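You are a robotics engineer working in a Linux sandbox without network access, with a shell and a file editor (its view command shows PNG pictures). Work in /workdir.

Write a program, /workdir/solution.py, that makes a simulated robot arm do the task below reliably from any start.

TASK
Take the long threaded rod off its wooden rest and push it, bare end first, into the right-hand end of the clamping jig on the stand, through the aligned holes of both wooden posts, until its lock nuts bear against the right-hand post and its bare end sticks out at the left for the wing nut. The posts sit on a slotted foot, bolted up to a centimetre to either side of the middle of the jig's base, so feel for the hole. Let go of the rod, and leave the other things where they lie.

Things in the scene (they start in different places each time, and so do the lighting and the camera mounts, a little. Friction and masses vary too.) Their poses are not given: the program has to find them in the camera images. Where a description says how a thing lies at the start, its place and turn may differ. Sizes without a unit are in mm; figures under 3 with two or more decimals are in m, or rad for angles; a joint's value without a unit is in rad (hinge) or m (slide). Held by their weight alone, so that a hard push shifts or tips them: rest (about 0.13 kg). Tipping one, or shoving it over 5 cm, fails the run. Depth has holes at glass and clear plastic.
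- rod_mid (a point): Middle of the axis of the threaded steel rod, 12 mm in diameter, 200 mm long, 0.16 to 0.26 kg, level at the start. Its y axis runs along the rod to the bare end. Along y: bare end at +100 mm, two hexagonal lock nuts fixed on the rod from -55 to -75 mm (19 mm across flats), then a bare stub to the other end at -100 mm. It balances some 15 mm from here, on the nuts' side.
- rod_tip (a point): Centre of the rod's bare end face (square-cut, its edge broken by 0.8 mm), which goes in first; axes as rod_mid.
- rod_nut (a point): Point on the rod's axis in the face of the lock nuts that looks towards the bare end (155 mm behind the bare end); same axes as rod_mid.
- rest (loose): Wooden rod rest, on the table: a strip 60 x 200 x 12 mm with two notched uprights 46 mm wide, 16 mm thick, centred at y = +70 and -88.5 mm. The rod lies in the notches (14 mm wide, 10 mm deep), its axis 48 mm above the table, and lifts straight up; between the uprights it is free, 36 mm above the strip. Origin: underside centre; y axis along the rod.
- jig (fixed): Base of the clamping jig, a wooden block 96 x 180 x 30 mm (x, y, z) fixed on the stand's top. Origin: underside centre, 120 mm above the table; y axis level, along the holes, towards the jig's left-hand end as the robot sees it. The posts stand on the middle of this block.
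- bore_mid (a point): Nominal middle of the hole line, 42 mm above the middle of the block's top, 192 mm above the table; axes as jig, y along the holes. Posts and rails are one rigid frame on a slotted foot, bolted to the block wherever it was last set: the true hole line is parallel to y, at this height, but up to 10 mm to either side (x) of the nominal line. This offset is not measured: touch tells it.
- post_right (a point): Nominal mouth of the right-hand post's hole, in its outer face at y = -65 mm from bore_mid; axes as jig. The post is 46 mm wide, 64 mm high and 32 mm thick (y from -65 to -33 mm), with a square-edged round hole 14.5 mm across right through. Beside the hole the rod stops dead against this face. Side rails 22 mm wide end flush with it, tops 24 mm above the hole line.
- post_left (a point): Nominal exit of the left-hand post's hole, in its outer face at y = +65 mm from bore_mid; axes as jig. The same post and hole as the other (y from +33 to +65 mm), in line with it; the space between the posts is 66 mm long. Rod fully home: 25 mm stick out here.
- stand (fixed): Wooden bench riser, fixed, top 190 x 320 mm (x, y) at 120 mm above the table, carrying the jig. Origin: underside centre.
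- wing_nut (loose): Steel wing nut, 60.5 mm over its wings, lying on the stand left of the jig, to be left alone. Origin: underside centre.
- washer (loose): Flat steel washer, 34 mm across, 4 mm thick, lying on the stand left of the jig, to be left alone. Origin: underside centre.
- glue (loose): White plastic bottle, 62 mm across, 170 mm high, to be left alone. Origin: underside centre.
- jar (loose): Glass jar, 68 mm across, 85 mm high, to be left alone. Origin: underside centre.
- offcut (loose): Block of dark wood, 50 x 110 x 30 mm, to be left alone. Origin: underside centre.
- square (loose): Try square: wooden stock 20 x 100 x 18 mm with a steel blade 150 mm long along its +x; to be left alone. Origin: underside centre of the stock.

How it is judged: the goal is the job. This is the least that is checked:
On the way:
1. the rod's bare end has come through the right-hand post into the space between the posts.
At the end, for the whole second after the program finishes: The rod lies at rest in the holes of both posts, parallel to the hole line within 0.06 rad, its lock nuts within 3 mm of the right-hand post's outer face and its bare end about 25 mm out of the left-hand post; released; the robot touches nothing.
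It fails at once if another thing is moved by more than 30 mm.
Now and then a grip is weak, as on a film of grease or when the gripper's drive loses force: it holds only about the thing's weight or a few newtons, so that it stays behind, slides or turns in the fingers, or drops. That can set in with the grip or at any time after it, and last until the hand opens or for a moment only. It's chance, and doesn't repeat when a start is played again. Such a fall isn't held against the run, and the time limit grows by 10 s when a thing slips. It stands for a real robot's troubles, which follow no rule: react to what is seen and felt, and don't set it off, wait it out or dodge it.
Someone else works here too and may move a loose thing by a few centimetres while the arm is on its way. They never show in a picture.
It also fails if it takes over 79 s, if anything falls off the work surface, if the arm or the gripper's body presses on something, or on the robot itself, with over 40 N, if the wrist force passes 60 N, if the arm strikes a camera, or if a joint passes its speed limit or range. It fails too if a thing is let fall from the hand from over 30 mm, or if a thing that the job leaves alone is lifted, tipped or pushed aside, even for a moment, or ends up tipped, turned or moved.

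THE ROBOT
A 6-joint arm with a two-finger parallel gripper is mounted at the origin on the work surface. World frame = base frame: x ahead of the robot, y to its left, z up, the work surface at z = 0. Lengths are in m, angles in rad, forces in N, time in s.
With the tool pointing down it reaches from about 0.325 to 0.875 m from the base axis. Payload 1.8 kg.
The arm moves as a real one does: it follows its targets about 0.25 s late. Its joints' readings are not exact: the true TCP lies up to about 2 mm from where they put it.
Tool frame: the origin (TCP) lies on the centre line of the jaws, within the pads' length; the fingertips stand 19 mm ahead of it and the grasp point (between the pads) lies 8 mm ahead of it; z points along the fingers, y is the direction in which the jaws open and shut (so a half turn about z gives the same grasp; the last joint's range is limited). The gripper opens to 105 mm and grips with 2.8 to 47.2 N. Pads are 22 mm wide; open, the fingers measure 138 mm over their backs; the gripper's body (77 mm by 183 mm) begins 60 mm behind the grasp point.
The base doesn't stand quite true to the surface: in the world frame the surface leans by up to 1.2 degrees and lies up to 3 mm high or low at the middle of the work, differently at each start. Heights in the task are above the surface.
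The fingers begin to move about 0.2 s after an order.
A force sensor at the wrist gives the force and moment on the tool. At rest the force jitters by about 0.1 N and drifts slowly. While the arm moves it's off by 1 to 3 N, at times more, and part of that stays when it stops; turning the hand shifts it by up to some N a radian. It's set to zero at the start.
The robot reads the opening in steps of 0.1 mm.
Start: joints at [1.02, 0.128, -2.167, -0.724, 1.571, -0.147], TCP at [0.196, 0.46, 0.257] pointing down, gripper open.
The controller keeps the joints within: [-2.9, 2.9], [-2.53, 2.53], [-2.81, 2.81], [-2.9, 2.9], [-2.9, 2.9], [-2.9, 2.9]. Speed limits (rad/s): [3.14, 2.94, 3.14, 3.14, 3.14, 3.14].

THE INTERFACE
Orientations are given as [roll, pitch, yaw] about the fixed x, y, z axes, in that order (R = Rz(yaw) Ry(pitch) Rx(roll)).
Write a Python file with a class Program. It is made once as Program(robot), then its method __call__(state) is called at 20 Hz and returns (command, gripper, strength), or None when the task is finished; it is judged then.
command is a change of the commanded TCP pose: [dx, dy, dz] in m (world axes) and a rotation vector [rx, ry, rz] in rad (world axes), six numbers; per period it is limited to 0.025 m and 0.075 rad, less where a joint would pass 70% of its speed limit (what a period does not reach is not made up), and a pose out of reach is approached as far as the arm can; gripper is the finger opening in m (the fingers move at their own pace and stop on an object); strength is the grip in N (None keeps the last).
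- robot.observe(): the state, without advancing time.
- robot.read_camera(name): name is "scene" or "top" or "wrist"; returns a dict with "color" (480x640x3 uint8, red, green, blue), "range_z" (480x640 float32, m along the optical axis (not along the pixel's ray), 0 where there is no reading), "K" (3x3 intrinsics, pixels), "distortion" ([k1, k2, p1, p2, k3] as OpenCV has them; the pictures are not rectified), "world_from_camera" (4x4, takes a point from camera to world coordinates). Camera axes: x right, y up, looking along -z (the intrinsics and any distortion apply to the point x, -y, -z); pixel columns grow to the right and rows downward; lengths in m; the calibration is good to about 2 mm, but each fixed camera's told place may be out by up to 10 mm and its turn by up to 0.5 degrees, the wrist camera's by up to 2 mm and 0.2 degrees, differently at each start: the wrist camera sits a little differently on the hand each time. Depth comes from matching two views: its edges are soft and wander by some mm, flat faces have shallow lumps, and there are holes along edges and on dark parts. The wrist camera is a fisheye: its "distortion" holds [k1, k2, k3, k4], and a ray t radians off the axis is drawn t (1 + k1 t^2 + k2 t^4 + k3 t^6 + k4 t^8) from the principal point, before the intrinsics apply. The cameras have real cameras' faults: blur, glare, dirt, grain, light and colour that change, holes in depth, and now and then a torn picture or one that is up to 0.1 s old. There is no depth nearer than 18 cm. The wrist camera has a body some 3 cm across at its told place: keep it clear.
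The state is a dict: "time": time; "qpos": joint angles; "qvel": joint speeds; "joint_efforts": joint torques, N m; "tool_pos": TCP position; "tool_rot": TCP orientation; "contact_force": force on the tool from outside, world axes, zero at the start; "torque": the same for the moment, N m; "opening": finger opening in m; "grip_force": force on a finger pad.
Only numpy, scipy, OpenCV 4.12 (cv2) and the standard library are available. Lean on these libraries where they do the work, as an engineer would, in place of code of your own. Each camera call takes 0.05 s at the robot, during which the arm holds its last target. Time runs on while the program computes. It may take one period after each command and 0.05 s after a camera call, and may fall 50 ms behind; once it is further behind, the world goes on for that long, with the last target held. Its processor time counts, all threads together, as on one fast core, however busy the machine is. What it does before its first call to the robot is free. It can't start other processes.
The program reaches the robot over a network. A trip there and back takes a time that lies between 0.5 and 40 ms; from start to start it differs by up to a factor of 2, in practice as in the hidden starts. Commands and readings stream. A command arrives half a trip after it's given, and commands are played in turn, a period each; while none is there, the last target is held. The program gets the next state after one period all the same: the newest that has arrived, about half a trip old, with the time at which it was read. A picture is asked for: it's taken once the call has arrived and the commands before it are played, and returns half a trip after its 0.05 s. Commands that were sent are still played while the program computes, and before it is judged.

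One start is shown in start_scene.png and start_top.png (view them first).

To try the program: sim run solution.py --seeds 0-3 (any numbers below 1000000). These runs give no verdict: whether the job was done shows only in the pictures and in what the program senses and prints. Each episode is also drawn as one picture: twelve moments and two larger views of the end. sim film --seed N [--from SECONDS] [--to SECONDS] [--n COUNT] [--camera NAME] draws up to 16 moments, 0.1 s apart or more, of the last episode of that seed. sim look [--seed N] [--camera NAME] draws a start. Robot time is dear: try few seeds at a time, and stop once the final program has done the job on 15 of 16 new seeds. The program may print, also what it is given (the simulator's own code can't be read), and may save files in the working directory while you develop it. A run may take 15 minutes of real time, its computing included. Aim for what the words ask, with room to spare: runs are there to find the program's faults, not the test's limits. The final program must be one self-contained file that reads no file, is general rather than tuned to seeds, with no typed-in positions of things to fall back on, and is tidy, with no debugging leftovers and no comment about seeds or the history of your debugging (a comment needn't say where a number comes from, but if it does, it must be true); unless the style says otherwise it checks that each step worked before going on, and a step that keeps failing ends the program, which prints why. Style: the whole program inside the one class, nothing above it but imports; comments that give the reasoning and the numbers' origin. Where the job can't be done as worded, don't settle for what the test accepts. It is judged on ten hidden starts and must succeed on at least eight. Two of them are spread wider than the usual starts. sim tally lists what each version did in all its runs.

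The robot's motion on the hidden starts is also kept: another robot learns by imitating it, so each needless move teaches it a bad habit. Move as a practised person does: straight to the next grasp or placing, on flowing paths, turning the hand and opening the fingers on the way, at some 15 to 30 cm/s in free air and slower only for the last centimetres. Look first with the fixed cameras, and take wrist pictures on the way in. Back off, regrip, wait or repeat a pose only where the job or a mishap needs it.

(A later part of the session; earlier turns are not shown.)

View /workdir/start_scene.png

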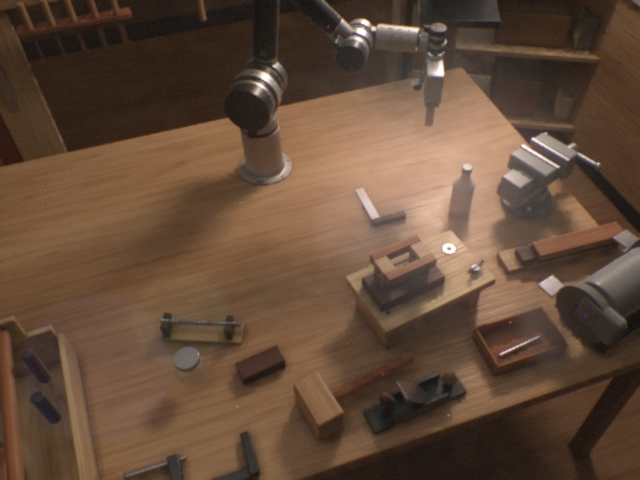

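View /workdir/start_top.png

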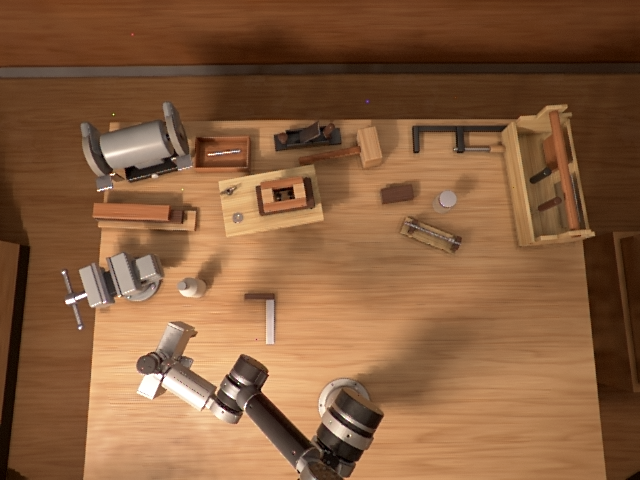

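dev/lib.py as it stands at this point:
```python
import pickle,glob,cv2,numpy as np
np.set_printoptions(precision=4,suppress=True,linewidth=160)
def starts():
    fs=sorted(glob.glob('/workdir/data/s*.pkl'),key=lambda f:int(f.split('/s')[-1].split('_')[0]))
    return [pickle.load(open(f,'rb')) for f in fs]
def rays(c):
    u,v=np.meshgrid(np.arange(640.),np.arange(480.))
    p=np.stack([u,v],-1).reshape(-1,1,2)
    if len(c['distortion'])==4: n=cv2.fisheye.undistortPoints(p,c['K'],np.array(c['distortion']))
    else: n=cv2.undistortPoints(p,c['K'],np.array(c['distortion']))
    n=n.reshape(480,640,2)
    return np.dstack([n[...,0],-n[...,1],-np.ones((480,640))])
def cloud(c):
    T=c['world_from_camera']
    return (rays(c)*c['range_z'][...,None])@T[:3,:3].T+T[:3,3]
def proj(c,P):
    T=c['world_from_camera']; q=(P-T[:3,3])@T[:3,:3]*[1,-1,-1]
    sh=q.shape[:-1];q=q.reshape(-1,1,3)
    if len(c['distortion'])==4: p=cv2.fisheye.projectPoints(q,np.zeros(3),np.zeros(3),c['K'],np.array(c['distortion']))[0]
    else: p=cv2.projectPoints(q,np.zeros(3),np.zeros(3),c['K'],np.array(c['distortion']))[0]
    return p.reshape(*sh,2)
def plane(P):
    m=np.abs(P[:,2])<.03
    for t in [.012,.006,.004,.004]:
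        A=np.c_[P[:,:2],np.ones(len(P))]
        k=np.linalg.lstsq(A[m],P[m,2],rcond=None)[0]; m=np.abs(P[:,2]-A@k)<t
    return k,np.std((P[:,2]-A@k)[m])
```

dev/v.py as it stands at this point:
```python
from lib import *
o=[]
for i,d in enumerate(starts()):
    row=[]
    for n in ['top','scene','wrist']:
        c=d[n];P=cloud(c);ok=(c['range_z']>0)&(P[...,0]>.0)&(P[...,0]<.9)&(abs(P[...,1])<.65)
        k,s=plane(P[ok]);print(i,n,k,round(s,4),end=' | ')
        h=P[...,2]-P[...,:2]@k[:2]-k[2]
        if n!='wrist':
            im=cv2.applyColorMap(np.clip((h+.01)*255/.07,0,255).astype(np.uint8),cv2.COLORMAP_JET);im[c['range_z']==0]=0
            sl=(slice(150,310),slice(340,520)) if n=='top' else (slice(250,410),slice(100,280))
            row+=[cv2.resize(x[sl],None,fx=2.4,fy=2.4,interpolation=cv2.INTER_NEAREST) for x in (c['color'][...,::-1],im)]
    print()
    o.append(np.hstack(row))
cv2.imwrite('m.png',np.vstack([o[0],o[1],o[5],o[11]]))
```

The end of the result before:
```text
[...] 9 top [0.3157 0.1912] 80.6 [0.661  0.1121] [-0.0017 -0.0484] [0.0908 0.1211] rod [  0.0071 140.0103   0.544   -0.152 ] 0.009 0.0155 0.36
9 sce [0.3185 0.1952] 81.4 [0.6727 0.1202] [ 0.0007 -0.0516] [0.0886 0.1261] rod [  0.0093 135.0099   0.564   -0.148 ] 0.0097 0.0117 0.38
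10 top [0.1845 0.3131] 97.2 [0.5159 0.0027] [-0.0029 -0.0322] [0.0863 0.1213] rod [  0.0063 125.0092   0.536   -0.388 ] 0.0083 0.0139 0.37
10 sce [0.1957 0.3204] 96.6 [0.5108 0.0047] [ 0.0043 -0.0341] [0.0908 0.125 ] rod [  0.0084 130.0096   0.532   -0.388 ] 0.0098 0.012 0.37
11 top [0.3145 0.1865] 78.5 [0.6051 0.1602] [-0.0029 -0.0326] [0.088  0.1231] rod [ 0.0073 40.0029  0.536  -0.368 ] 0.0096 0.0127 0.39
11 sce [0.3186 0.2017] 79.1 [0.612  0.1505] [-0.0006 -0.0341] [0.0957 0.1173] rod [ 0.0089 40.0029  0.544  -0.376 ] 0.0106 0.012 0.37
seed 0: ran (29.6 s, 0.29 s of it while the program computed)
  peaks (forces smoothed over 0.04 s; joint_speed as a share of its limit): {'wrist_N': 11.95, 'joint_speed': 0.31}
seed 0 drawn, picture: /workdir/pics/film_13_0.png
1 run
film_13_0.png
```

View /workdir/pics/film_13_0.png

```bash
cd /workdir/dev; cat > v.py <<'E'
from lib import *
log,pics,c=pickle.load(open('../data/fly.pkl','rb'))
print([(i,p['tag']) for i,p in enumerate(pics)])
ims=[]
for i,p in enumerate(pics):
    im=p['color'][...,::-1].copy();cv2.putText(im,f"{i} {p['tag']}",(10,460),0,1,(0,0,255),2);ims.append(im)
sel=[i for i,p in enumerate(pics) if p['tag'] in('still0','still1','still2','still3','still4','grip','pre','touch')]+[10,12,14,len(pics)-1]
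cv2.imwrite('m.png',np.vstack([np.hstack([ims[j] for j in sel[i:i+3]]) for i in range(0,12,3)]))
for st,p,y in log[::4]:
    print(round(st['time'],2),(st['tool_pos']-p)*1000,round(st['tool_rot'][2]-y,4),st['tool_rot'][:2],st['contact_force'].round(2),st['torque'].round(3),round(st['opening'],4),round(st['grip_force'],1))
E
python3 v.py
```

View /workdir/dev/m.png

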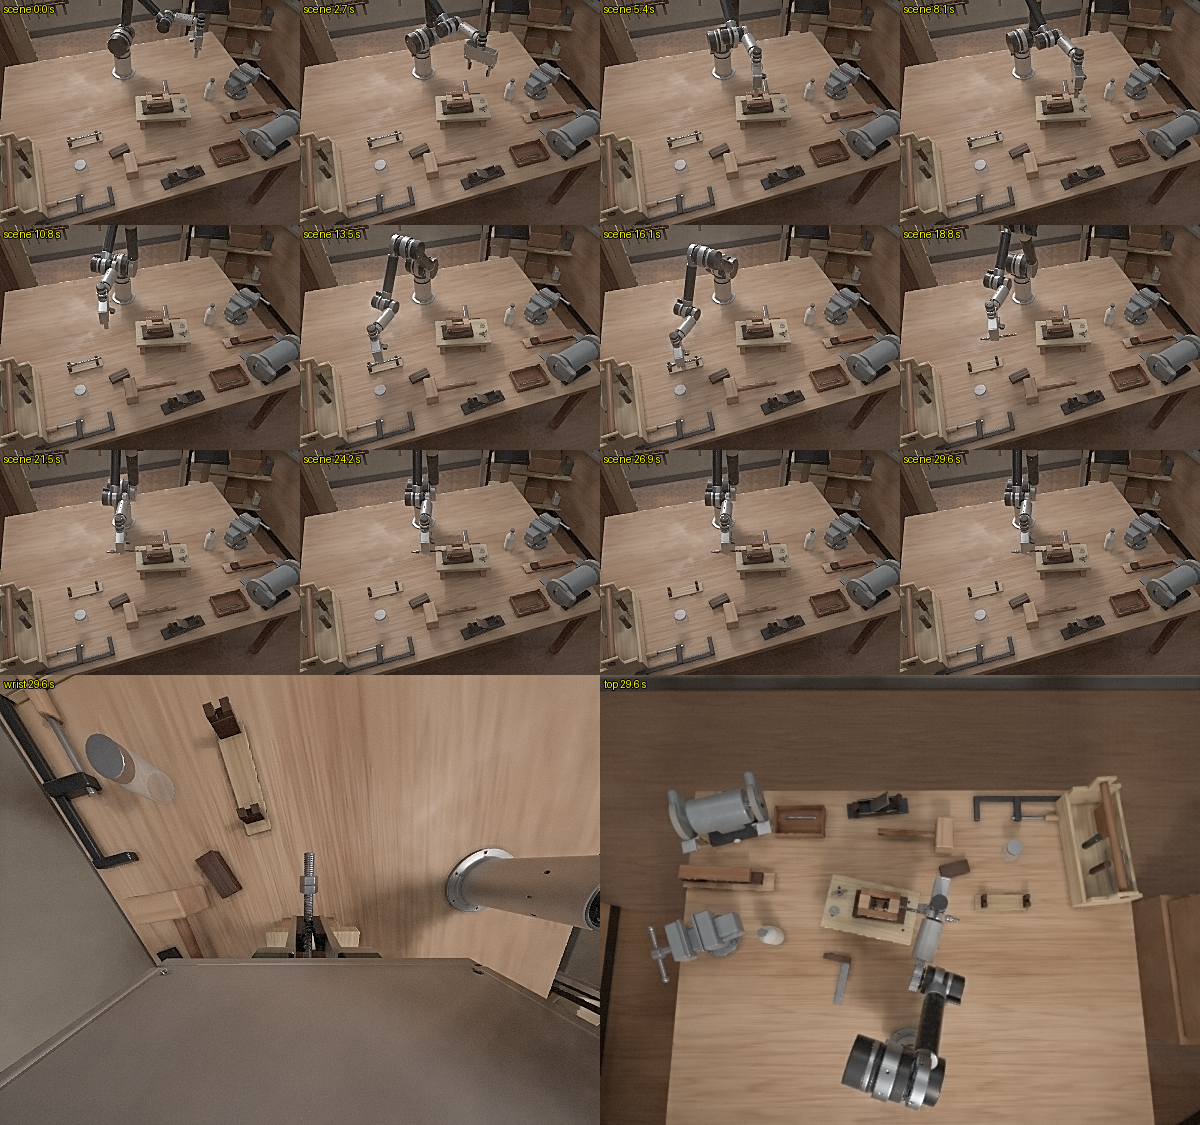

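```text
[(0, 'in'), (1, 'in'), (2, 'in'), (3, 'in'), (4, 'still0'), (5, 'still1'), (6, 'pass'), (7, 'pass'), (8, 'pass'), (9, 'pass'), (10, 'pass'), (11, 'pass'), (12, 'pass'), (13, 'pass'), (14, 'rod'), (15, 'rod'), (16, 'rod'), (17, 'still2'), (18, 'still3'), (19, 'still4'), (20, 'grip'), (21, 'lift'), (22, 'lift'), (23, 'carry'), (24, 'carry'), (25, 'pre'), (26, 'touch'), (27, 'weak'), (28, 'weak'), (29, 'weak')]
0.0 [-0.1966  0.1868 -0.0442] 0.0018 [-3.1413  0.0021] [0. 0. 0.] [-0. -0.  0.] 0.1054 0.0
0.55 [-4.9134  4.6402 -1.109 ] 0.0444 [-3.1413  0.0021] [-0.04 -0.07 -0.06] [ 0.003 -0.001  0.002] 0.1054 0.0
0.75 [-14.4564  14.3868  -1.8828] 0.1231 [ 3.1415 -0.0012] [-1.01 -0.19  0.16] [ 0.011  0.021 -0.   ] 0.105 0.0
0.95 [-20.4337  24.9063   0.1501] 0.1994 [ 3.1407 -0.0109] [-0.21 -0.57 -0.64] [-0.012  0.001  0.002] 0.105 0.0
1.22 [-22.2003  27.3913   0.0892] 0.2219 [-3.1411 -0.0118] [ 2.02  0.02 -0.79] [-0.022 -0.048 -0.016] 0.105 0.0
1.42 [-32.5668  37.334   -2.106 ] 0.3171 [-3.1399 -0.0121] [ 1.   -0.34 -1.  ] [-0.012 -0.032 -0.01 ] 0.105 0.0
1.62 [-39.6926  44.287   -3.855 ] 0.3833 [-3.1384 -0.0114] [ 1.92 -0.11  0.65] [-0.043 -0.076 -0.018] 0.105 0.0
1.82 [-43.706  48.171  -4.717] 0.4221 [-3.1366 -0.011 ] [ 2.76 -1.56 -0.76] [-0.079 -0.099 -0.026] 0.105 0.0
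2.08 [-38.6869  37.8473  -7.8564] 0.35 [-3.1408 -0.001 ] [ 3.53 -4.14 -0.37] [-0.162 -0.137 -0.053] 0.105 0.0
2.28 [-45.8719  44.3346  -9.5397] 0.413 [-3.1407 -0.0008] [ 4.46 -3.54  0.42] [-0.154 -0.122 -0.042] 0.105 0.0
2.48 [-47.2218  45.8834  -8.3854] 0.4246 [-3.138  -0.0023] [ 3.01 -6.19 -0.43] [-0.222 -0.133 -0.067] 0.105 0.0
2.68 [-44.3552  43.1157  -4.1206] 0.3986 [-3.1305 -0.0043] [ 2.9  -7.02 -0.75] [-0.279 -0.095 -0.083] 0.105 0.0
2.95 [-30.557   29.7308  -1.2336] 0.2731 [-3.1307 -0.0014] [ 2.9  -8.51  0.66] [-0.33  -0.079 -0.098] 0.105 0.0
3.15 [-30.1689  28.8546  -1.2091] 0.267 [-3.1311  0.0001] [ 1.43 -8.63 -0.36] [-0.328 -0.028 -0.083] 0.105 0.0
3.35 [-24.6896  23.7154   0.3441] 0.2175 [-3.1308  0.0016] [  0.12 -10.42   0.14] [-0.352 -0.008 -0.094] 0.105 0.0
3.55 [-16.327   15.6029   2.0908] 0.1422 [-3.1314  0.0026] [  0.27 -10.14  -0.83] [-0.352  0.014 -0.091] 0.105 0.0
3.83 [-4.4943  4.238   4.2864] 0.0363 [-3.1329  0.0031] [-0.11 -9.68  0.28] [-0.352  0.025 -0.089] 0.105 0.0
4.03 [-0.8838  1.2436  1.9449] 0.0077 [-3.139  0.001] [-1.11 -9.02  0.03] [-0.343  0.039 -0.084] 0.105 0.0
4.22 [-0.0115  0.6823  1.2394] 0.0015 [-3.1407  0.0003] [-0.88 -9.42  0.07] [-0.331  0.044 -0.086] 0.105 0.0
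4.42 [0.1783 0.5561 1.0749] 0.0003 [-3.1412  0.0002] [-1.05 -9.28 -0.06] [-0.343  0.045 -0.082] 0.105 0.0
4.62 [0.4631 1.5244 1.2244] 0.0001 [-3.1415  0.    ] [-1.01 -9.39 -0.05] [-0.343  0.044 -0.085] 0.105 0.0
4.89 [ 5.8396 23.8643  7.5445] -0.0008 [3.1416 0.    ] [-0.97 -9.16  0.05] [-0.322  0.043 -0.085] 0.105 0.0
5.09 [13.7954 52.3011 13.2801] 0.0001 [ 3.1344 -0.0026] [-1.13 -8.73 -1.08] [-0.302  0.012 -0.086] 0.105 0.0
5.29 [13.6415 54.2516 14.6646] -0.0003 [ 3.1371 -0.0013] [-0.34 -9.99 -0.31] [-0.329  0.038 -0.087] 0.105 0.0
5.49 [ 7.3972 26.7288  7.9423] -0.0024 [ 3.1383 -0.0008] [ -1.31 -10.22   0.65] [-0.371  0.04  -0.076] 0.105 0.0
5.69 [2.0703 5.6369 2.178 ] -0.0031 [ 3.1395 -0.0004] [-0.8  -9.71  0.56] [-0.371  0.047 -0.077] 0.105 0.0
5.89 [0.6574 1.403  1.0224] -0.0006 [ 3.1409 -0.0002] [-0.91 -9.54  0.18] [-0.341  0.036 -0.081] 0.105 0.0
6.09 [0.1773 0.0951 0.8611] 0.0003 [ 3.1413 -0.    ] [-0.76 -9.25 -0.04] [-0.333  0.039 -0.09 ] 0.105 0.0
6.36 [ -3.8743 -17.5084   0.8805] 0.0002 [ 3.1415 -0.    ] [-0.81 -9.26 -0.08] [-0.334  0.044 -0.083] 0.105 0.0
6.56 [-12.4707 -48.47     0.7716] -0.0082 [ 3.1414 -0.0001] [ -2.69 -11.09  -0.59] [-0.393  0.09  -0.082] 0.105 0.0
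6.76 [-14.6261 -64.7874   2.1735] -0.0043 [-3.1376  0.0009] [ -1.07 -10.1    0.44] [-0.36   0.045 -0.084] 0.105 0.0
6.96 [-13.5926 -66.57     2.6767] -0.0024 [-3.1335  0.0026] [-1.48 -9.95  0.53] [-0.358  0.046 -0.091] 0.105 0.0
7.16 [ -9.9137 -51.1725   2.6509] -0.0012 [-3.1336  0.0033] [-0.42 -8.01  1.7 ] [-0.332  0.033 -0.091] 0.105 0.0
7.36 [ -3.9241 -22.1962   1.7519] -0.0001 [-3.1368  0.0024] [-0.52 -9.2   0.55] [-0.316  0.039 -0.089] 0.105 0.0
7.56 [1.9377 6.6908 0.6777] 0.0011 [-3.1405  0.0006] [-0.59 -8.8  -0.16] [-0.305  0.029 -0.089] 0.105 0.0
7.83 [ 7.7162 32.5656  0.6314] 0.0036 [-3.1412  0.0003] [-0.94 -8.47 -0.51] [-0.285  0.052 -0.086] 0.105 0.0
8.09 [ 9.3346 45.235  -0.1232] 0.0026 [ 3.1361 -0.0025] [-1.16 -8.9   0.32] [-0.333  0.035 -0.084] 0.105 0.0
8.36 [12.2314 52.2638  0.7967] -0.0004 [ 3.1401 -0.0006] [ -1.36 -11.24   0.09] [-0.386  0.043 -0.079] 0.105 0.0
8.62 [13.656  57.1423  0.6445] 0.0009 [ 3.1403 -0.0004] [ -0.86 -11.06  -0.89] [-0.358  0.046 -0.082] 0.105 0.0
8.82 [17.2029 72.2282  1.2949] 0.0008 [-3.1415  0.    ] [-0.81 -8.62 -1.47] [-0.314  0.031 -0.086] 0.105 0.0
9.09 [15.8733 66.502   1.6031] -0.0003 [-3.1408  0.0001] [ -1.62 -10.     0.79] [-0.323  0.031 -0.083] 0.105 0.0
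9.37 [12.8112 53.8733  1.5067] -0.0016 [-3.1408 -0.    ] [-1.   -9.35  0.16] [-0.343  0.044 -0.085] 0.105 0.0
9.63 [ 9.3989 39.8929  1.3114] -0.0015 [-3.1412 -0.0001] [  0.15 -10.46   0.45] [-0.388  0.048 -0.087] 0.105 0.0
9.9 [ 5.6201 24.1154  1.1094] -0.0004 [ 3.1416 -0.    ] [-1.69 -9.19 -0.33] [-0.364  0.036 -0.09 ] 0.105 0.0
10.1 [ 2.2484 12.4772  1.8058] -0.0013 [-3.1401 -0.0003] [-0.45 -9.41  0.19] [-0.357  0.025 -0.085] 0.105 0.0
10.3 [-6.0117 17.9576 10.1767] -0.0151 [-3.14   -0.0004] [-0.85 -9.67  0.28] [-0.346  0.031 -0.086] 0.105 0.0
10.5 [-16.7071  39.9432  22.7722] -0.0368 [3.1412 0.0001] [-1.06 -9.24  0.77] [-0.309  0.071 -0.089] 0.0781 0.0
10.77 [-20.9194  51.8043  28.6741] -0.0518 [3.1369 0.0016] [-1.67 -9.87  0.29] [-0.329  0.04  -0.082] 0.0601 0.0
10.97 [-26.4194  67.4738  40.3367] -0.0659 [-3.1416  0.    ] [-0.29 -8.75  0.06] [-0.33   0.027 -0.083] 0.06 0.0
11.23 [-20.4725  52.7153  30.4924] -0.0523 [3.1385 0.0017] [-0.7  -8.56  0.49] [-0.378 -0.007 -0.081] 0.06 0.0
11.43 [-20.081   49.8076  27.3103] -0.0497 [3.1369 0.0031] [ -0.05 -10.08  -1.31] [-0.335  0.003 -0.087] 0.06 0.0
11.63 [-12.8827  31.63    16.8545] -0.0318 [3.1377 0.0029] [ -0.01 -10.19   1.31] [-0.361 -0.005 -0.083] 0.06 0.0
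11.9 [-3.0515  6.2817  1.2168] -0.007 [3.1374 0.0034] [ 0.58 -9.85 -0.27] [-0.362 -0.016 -0.081] 0.06 0.0
12.1 [-0.2101  1.5477  1.8663] -0.0011 [-3.1412 -0.0003] [ 0.14 -9.33 -0.11] [-0.354 -0.009 -0.087] 0.06 0.0
12.3 [0.328  0.7098 1.7535] 0.0001 [-3.1406 -0.0008] [-0.03 -9.07 -0.08] [-0.336 -0.007 -0.085] 0.06 0.0
12.57 [0.3195 0.4711 7.7109] 0.0001 [-3.1413 -0.0002] [ 0.13 -8.99  0.02] [-0.332  0.002 -0.091] 0.06 0.0
12.77 [ 1.1853 -0.2878 30.1804] -0.0 [-3.1385 -0.0026] [-0.14 -9.15  0.59] [-0.319 -0.003 -0.081] 0.06 0.0
12.97 [ 3.4235 -2.1632 40.4608] 0.0 [-3.1336 -0.0067] [ 0.91 -9.68  1.61] [-0.353 -0.019 -0.086] 0.06 0.0
13.17 [ 0.9962 -0.1363 19.1409] 0.0 [ 3.1416 -0.    ] [-0.08 -9.4   0.39] [-0.335 -0.008 -0.085] 0.06 0.0
13.37 [0.1255 0.5522 3.4383] -0.0 [3.1395 0.0018] [ 0.15 -9.11 -0.41] [-0.344 -0.002 -0.085] 0.06 0.0
13.57 [0.5905 0.2371 2.2433] 0.0 [-3.1406 -0.0008] [-0.12 -9.11  0.16] [-0.338 -0.003 -0.085] 0.06 0.0
13.77 [0.4798 0.3074 2.3461] 0.0 [-3.1407 -0.0007] [ 0.05 -9.26  0.38] [-0.34  -0.    -0.081] 0.06 0.0
14.03 [ 0.3921  0.3478 16.2053] 0.0 [-3.141  -0.0005] [-0.07 -9.08  0.4 ] [-0.338 -0.005 -0.08 ] 0.06 0.0
14.23 [ 0.7274  0.0634 32.7164] -0.0 [-3.1395 -0.0017] [-0.11 -9.24  0.37] [-0.334  0.005 -0.084] 0.06 0.0
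14.43 [ 0.2817  0.4538 26.6151] 0.0 [3.1412 0.0004] [ 0.   -8.99 -0.68] [-0.335 -0.002 -0.087] 0.06 0.0
14.63 [-0.5111  1.1431  7.1176] -0.0 [3.1383 0.0028] [ 0.22 -9.63 -0.49] [-0.345 -0.011 -0.087] 0.06 0.0
14.83 [-0.4917  1.1377  1.1849] 0.0 [3.1394 0.0018] [-0.07 -9.29 -0.05] [-0.346 -0.011 -0.079] 0.06 0.0
15.03 [-0.1599  0.8349  1.2448] 0.0 [3.1412 0.0003] [ 0.18 -9.4   0.19] [-0.34  -0.004 -0.088] 0.06 0.0
15.31 [-0.32    0.9534  0.4811] 0.0 [3.1405 0.0009] [ 0.03 -9.36  0.15] [-0.352 -0.011 -0.078] 0.06 0.0
15.51 [-0.3577  1.0009  0.3166] 0.0 [3.1403 0.0011] [ 0.09 -9.45  0.14] [-0.344 -0.006 -0.084] 0.051 0.0
15.71 [-0.4146  0.9781  0.2643] 0.0 [3.1401 0.001 ] [-1.63 -7.65  2.05] [-0.114  0.571 -0.064] 0.0142 2.1
15.91 [-0.3686  1.0078  0.2942] 0.0 [3.1403 0.0011] [ 0.09 -9.3  -0.43] [-0.355 -0.005 -0.097] 0.0112 39.9
16.11 [-0.3646  1.041   0.2785] 0.0001 [3.1403 0.0011] [ 0.1  -9.46 -0.48] [-0.352  0.001 -0.101] 0.0112 39.9
16.31 [0.0511 0.6444 0.6457] -0.0 [3.1411 0.0004] [-0.1  -9.51 -2.21] [-0.328  0.032 -0.072] 0.0112 39.9
16.57 [ 0.186   0.5169 -4.9321] 0.0 [3.1414 0.0002] [-0.17 -9.24 -2.32] [-0.329  0.033 -0.064] 0.0112 39.9
16.77 [  0.2217   0.5573 -28.5394] 0.0001 [3.1414 0.0002] [-0.06 -9.29 -2.45] [-0.333  0.026 -0.069] 0.0112 39.9
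16.98 [ -0.0477   0.7504 -51.2383] 0.0 [3.1381 0.003 ] [-0.32 -9.28 -3.05] [-0.342 -0.003 -0.087] 0.0112 39.9
17.24 [  0.8015   0.0342 -46.816 ] 0.0 [-3.1388 -0.0024] [ 0.37 -9.91 -1.72] [-0.348 -0.022 -0.083] 0.0112 39.9
17.44 [  0.1543   0.5388 -49.7309] -0.0 [3.1406 0.0008] [-0.06 -9.7  -4.1 ] [-0.336  0.006 -0.09 ] 0.0112 39.9
17.64 [  0.6986   0.1303 -29.8862] 0.0 [-3.1396 -0.0017] [ 1.01 -8.3  -2.77] [-0.337  0.    -0.09 ] 0.0112 39.9
17.91 [ 2.5906 -6.0292 -3.4117] 0.0056 [-3.1389 -0.0023] [ 0.29 -8.87 -2.19] [-0.332 -0.009 -0.086] 0.0112 39.9
18.11 [ 10.4368 -32.0621   0.9036] 0.0263 [-3.1391 -0.0021] [-0.02 -9.29 -2.92] [-0.338 -0.004 -0.081] 0.0112 39.9
18.31 [ 15.2233 -60.5665   0.1487] 0.0406 [3.1381 0.0028] [  0.22 -10.07  -2.22] [-0.387  0.    -0.089] 0.0112 39.9
18.51 [ 21.7819 -78.056    0.8342] 0.0566 [3.1386 0.0021] [-0.32 -9.59 -2.78] [-0.382 -0.017 -0.088] 0.0112 39.9
18.77 [ 21.9999 -75.0986   2.3904] 0.0556 [3.1407 0.0004] [  0.26 -10.1   -0.87] [-0.38  -0.017 -0.087] 0.0112 39.9
18.98 [ 21.6191 -73.0899   1.2832] 0.0527 [3.1387 0.0013] [-0.98 -9.56 -3.22] [-0.335  0.024 -0.089] 0.0112 39.9
19.18 [ 16.0954 -53.4082   2.0928] 0.0369 [3.1401 0.0005] [-1.38 -9.03 -1.58] [-0.299  0.04  -0.091] 0.0112 39.9
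19.44 [  4.7077 -16.9151   2.3795] 0.007 [3.1411 0.0001] [-1.34 -8.6  -2.69] [-0.289  0.047 -0.078] 0.0112 39.9
19.64 [ 1.1437 -3.974   1.3831] 0.0003 [3.1412 0.    ] [-1.02 -8.76 -2.3 ] [-0.298  0.041 -0.086] 0.0112 39.9
19.84 [ 0.3657 -0.577   0.619 ] -0.0004 [3.1405 0.0002] [-1.05 -9.54 -2.52] [-0.33   0.033 -0.08 ] 0.0112 39.9
20.04 [0.2717 0.1563 0.74  ] -0.0003 [3.1411 0.0001] [-0.99 -9.47 -2.2 ] [-0.326  0.04  -0.089] 0.0112 39.9
20.24 [0.2534 0.3536 0.8221] -0.0002 [3.1414 0.    ] [-0.94 -9.41 -2.2 ] [-0.336  0.034 -0.084] 0.0112 39.9
20.44 [ 0.1352 -0.0407  0.8562] 0.0 [ 3.1415 -0.    ] [-0.81 -9.34 -2.26] [-0.336  0.035 -0.086] 0.0112 39.9
20.71 [-0.2596 -1.8373  0.8817] -0.0001 [-3.1416  0.    ] [-0.8  -9.42 -2.51] [-0.341  0.03  -0.083] 0.0112 39.9
20.91 [-0.4105 -2.4379  0.8811] -0.0001 [3.1416 0.    ] [-0.94 -9.54 -2.52] [-0.33   0.034 -0.079] 0.0112 39.9
21.11 [-0.4207 -2.5036  0.8798] -0.0 [-3.1416  0.0001] [-0.61 -9.46 -2.1 ] [-0.332  0.04  -0.079] 0.0112 39.9
21.31 [-0.4198 -2.5095  0.8936] 0.0 [-3.1416  0.    ] [-1.15 -9.33 -2.5 ] [-0.334  0.038 -0.078] 0.0112 39.9
21.51 [-0.4397 -2.5236  0.8913] -0.0 [-3.1416  0.    ] [-1.07 -9.2  -2.56] [-0.325  0.033 -0.082] 0.0112 39.9
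21.71 [-0.4771 -2.5116  0.8813] -0.0 [3.1416 0.    ] [-0.98 -9.47 -2.59] [-0.332  0.032 -0.085] 0.0112 39.9
21.91 [-0.5014 -2.5113  0.8978] -0.0 [-3.1415 -0.    ] [-0.83 -9.45 -1.96] [-0.332  0.034 -0.079] 0.0112 39.9
22.11 [-0.5531 -2.5096  0.8969] -0.0001 [-3.1415  0.    ] [-0.82 -9.53 -2.25] [-0.334  0.036 -0.085] 0.0112 39.9
22.31 [-0.591  -2.471   0.8883] -0.0 [-3.1416  0.    ] [-0.83 -9.29 -2.33] [-0.334  0.036 -0.084] 0.0112 39.9
22.51 [-0.6698 -2.4363  0.8728] -0.0 [ 3.1416 -0.    ] [-0.96 -9.28 -2.17] [-0.334  0.032 -0.086] 0.0112 39.9
22.71 [-0.7399 -2.4167  0.8651] -0.0001 [3.1415 0.    ] [-0.68 -9.4  -2.31] [-0.337  0.036 -0.087] 0.0112 39.9
22.91 [-0.8058 -2.3933  0.883 ] -0.0001 [-3.1416  0.    ] [-1.02 -9.18 -2.04] [-0.331  0.034 -0.078] 0.0112 39.9
23.11 [-0.8678 -2.385   0.8921] -0.0 [-3.1416 -0.    ] [-1.06 -9.45 -2.2 ] [-0.343  0.035 -0.08 ] 0.0112 39.9
23.31 [-0.9637 -2.3392  0.8896] -0.0 [-3.1416  0.    ] [-1.14 -9.26 -2.35] [-0.337  0.028 -0.077] 0.0112 39.9
23.51 [-1.0704 -2.3148  0.8895] -0.0 [-3.1416  0.    ] [-0.99 -9.04 -2.35] [-0.331  0.027 -0.096] 0.0112 39.9
23.71 [-1.1609 -2.2808  0.8951] -0.0 [-3.1415 -0.    ] [-1.26 -9.6  -2.14] [-0.335  0.038 -0.086] 0.0112 39.9
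23.91 [-1.2557 -2.2388  0.9028] -0.0 [-3.1416  0.    ] [-1.25 -9.51 -2.9 ] [-0.32   0.09  -0.088] 0.0112 39.9
24.11 [-0.2431 -2.5972  1.9537] -0.0001 [-3.1389 -0.0003] [-0.73 -9.16 -2.39] [-0.332  0.034 -0.082] 0.0112 39.9
24.31 [-0.2634 -2.59    1.1879] -0.0001 [-3.1404 -0.0001] [-0.79 -9.65 -2.37] [-0.337  0.039 -0.087] 0.0112 39.9
24.51 [-0.089  -2.0867  1.0652] -0.0011 [-3.1408 -0.0021] [ -2.94 -17.12  -2.32] [-1.69   0.377 -0.05 ] 0.0112 39.9
24.71 [ 0.0267 -1.8536  1.1496] -0.0018 [-3.1407 -0.0043] [ -3.85 -20.1   -2.45] [-2.275  0.536 -0.037] 0.0112 39.9
24.91 [ 0.0362 -1.8104  1.1404] -0.0021 [-3.1407 -0.0046] [ -4.09 -20.5   -2.4 ] [-2.352  0.564 -0.022] 0.0112 39.9
25.11 [ 0.0577 -1.8114  1.1603] -0.0022 [-3.1407 -0.0046] [ -4.08 -20.61  -2.55] [-2.374  0.573 -0.026] 0.0112 39.9
25.31 [ 0.0584 -1.8095  1.1554] -0.0022 [-3.1407 -0.0047] [ -3.99 -20.64  -2.3 ] [-2.367  0.574 -0.027] 0.0112 39.9
25.57 [ 0.356  -0.6007  1.1762] -0.0022 [-3.1406 -0.0047] [ -4.06 -20.58  -2.39] [-2.376  0.578 -0.026] 0.0112 39.9
25.77 [1.116  2.8392 1.1437] -0.0022 [-3.1407 -0.0047] [ -3.97 -20.54  -2.44] [-2.371  0.579 -0.015] 0.0112 39.9
25.98 [1.4318 4.051  1.171 ] -0.0 [-3.1406 -0.0046] [ -3.81 -20.72  -2.37] [-2.392  0.498 -0.066] 0.0112 39.9
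26.18 [1.424  4.047  1.1658] 0.0039 [-3.1406 -0.0046] [ -3.   -20.86  -2.53] [-2.417  0.404 -0.123] 0.0112 39.9
26.38 [1.4337 4.0197 1.188 ] 0.0051 [-3.1406 -0.0046] [ -2.77 -20.99  -2.41] [-2.426  0.378 -0.152] 0.011 40.0
26.57 [1.443  4.0401 1.2011] 0.0053 [-3.1406 -0.0046] [ -2.79 -21.01  -2.47] [-2.429  0.377 -0.152] 0.011 40.0
26.77 [1.4681 4.1253 1.1322] 0.0063 [-3.1405 -0.0021] [ -1.26 -11.12  -2.58] [-0.648  0.071 -0.096] 0.0119 2.8
26.98 [1.1609 1.8966 1.1153] 0.0025 [-3.1405 -0.0004] [-1.15 -9.47 -2.23] [-0.326  0.036 -0.085] 0.0119 2.8
27.25 [0.9439 0.377  1.1504] -0.0 [-3.1403 -0.0004] [-0.78 -9.36 -2.54] [-0.322  0.033 -0.077] 0.0119 2.8
27.45 [0.9033 0.1811 1.1359] -0.0002 [-3.1404 -0.0003] [-0.84 -9.25 -2.39] [-0.33   0.029 -0.084] 0.0119 2.8
27.72 [0.9561 0.2918 1.1552] -0.0002 [-3.1403  0.0004] [-0.81 -9.19 -2.47] [-0.322  0.039 -0.079] 0.0119 2.8
27.92 [0.9725 0.3106 1.1778] -0.0001 [-3.1402  0.0004] [-0.82 -9.24 -2.32] [-0.334  0.029 -0.09 ] 0.0119 2.8
28.12 [0.9543 0.2984 1.1455] -0.0001 [-3.1403  0.0004] [-0.91 -9.22 -2.36] [-0.325  0.034 -0.079] 0.0119 2.8
```

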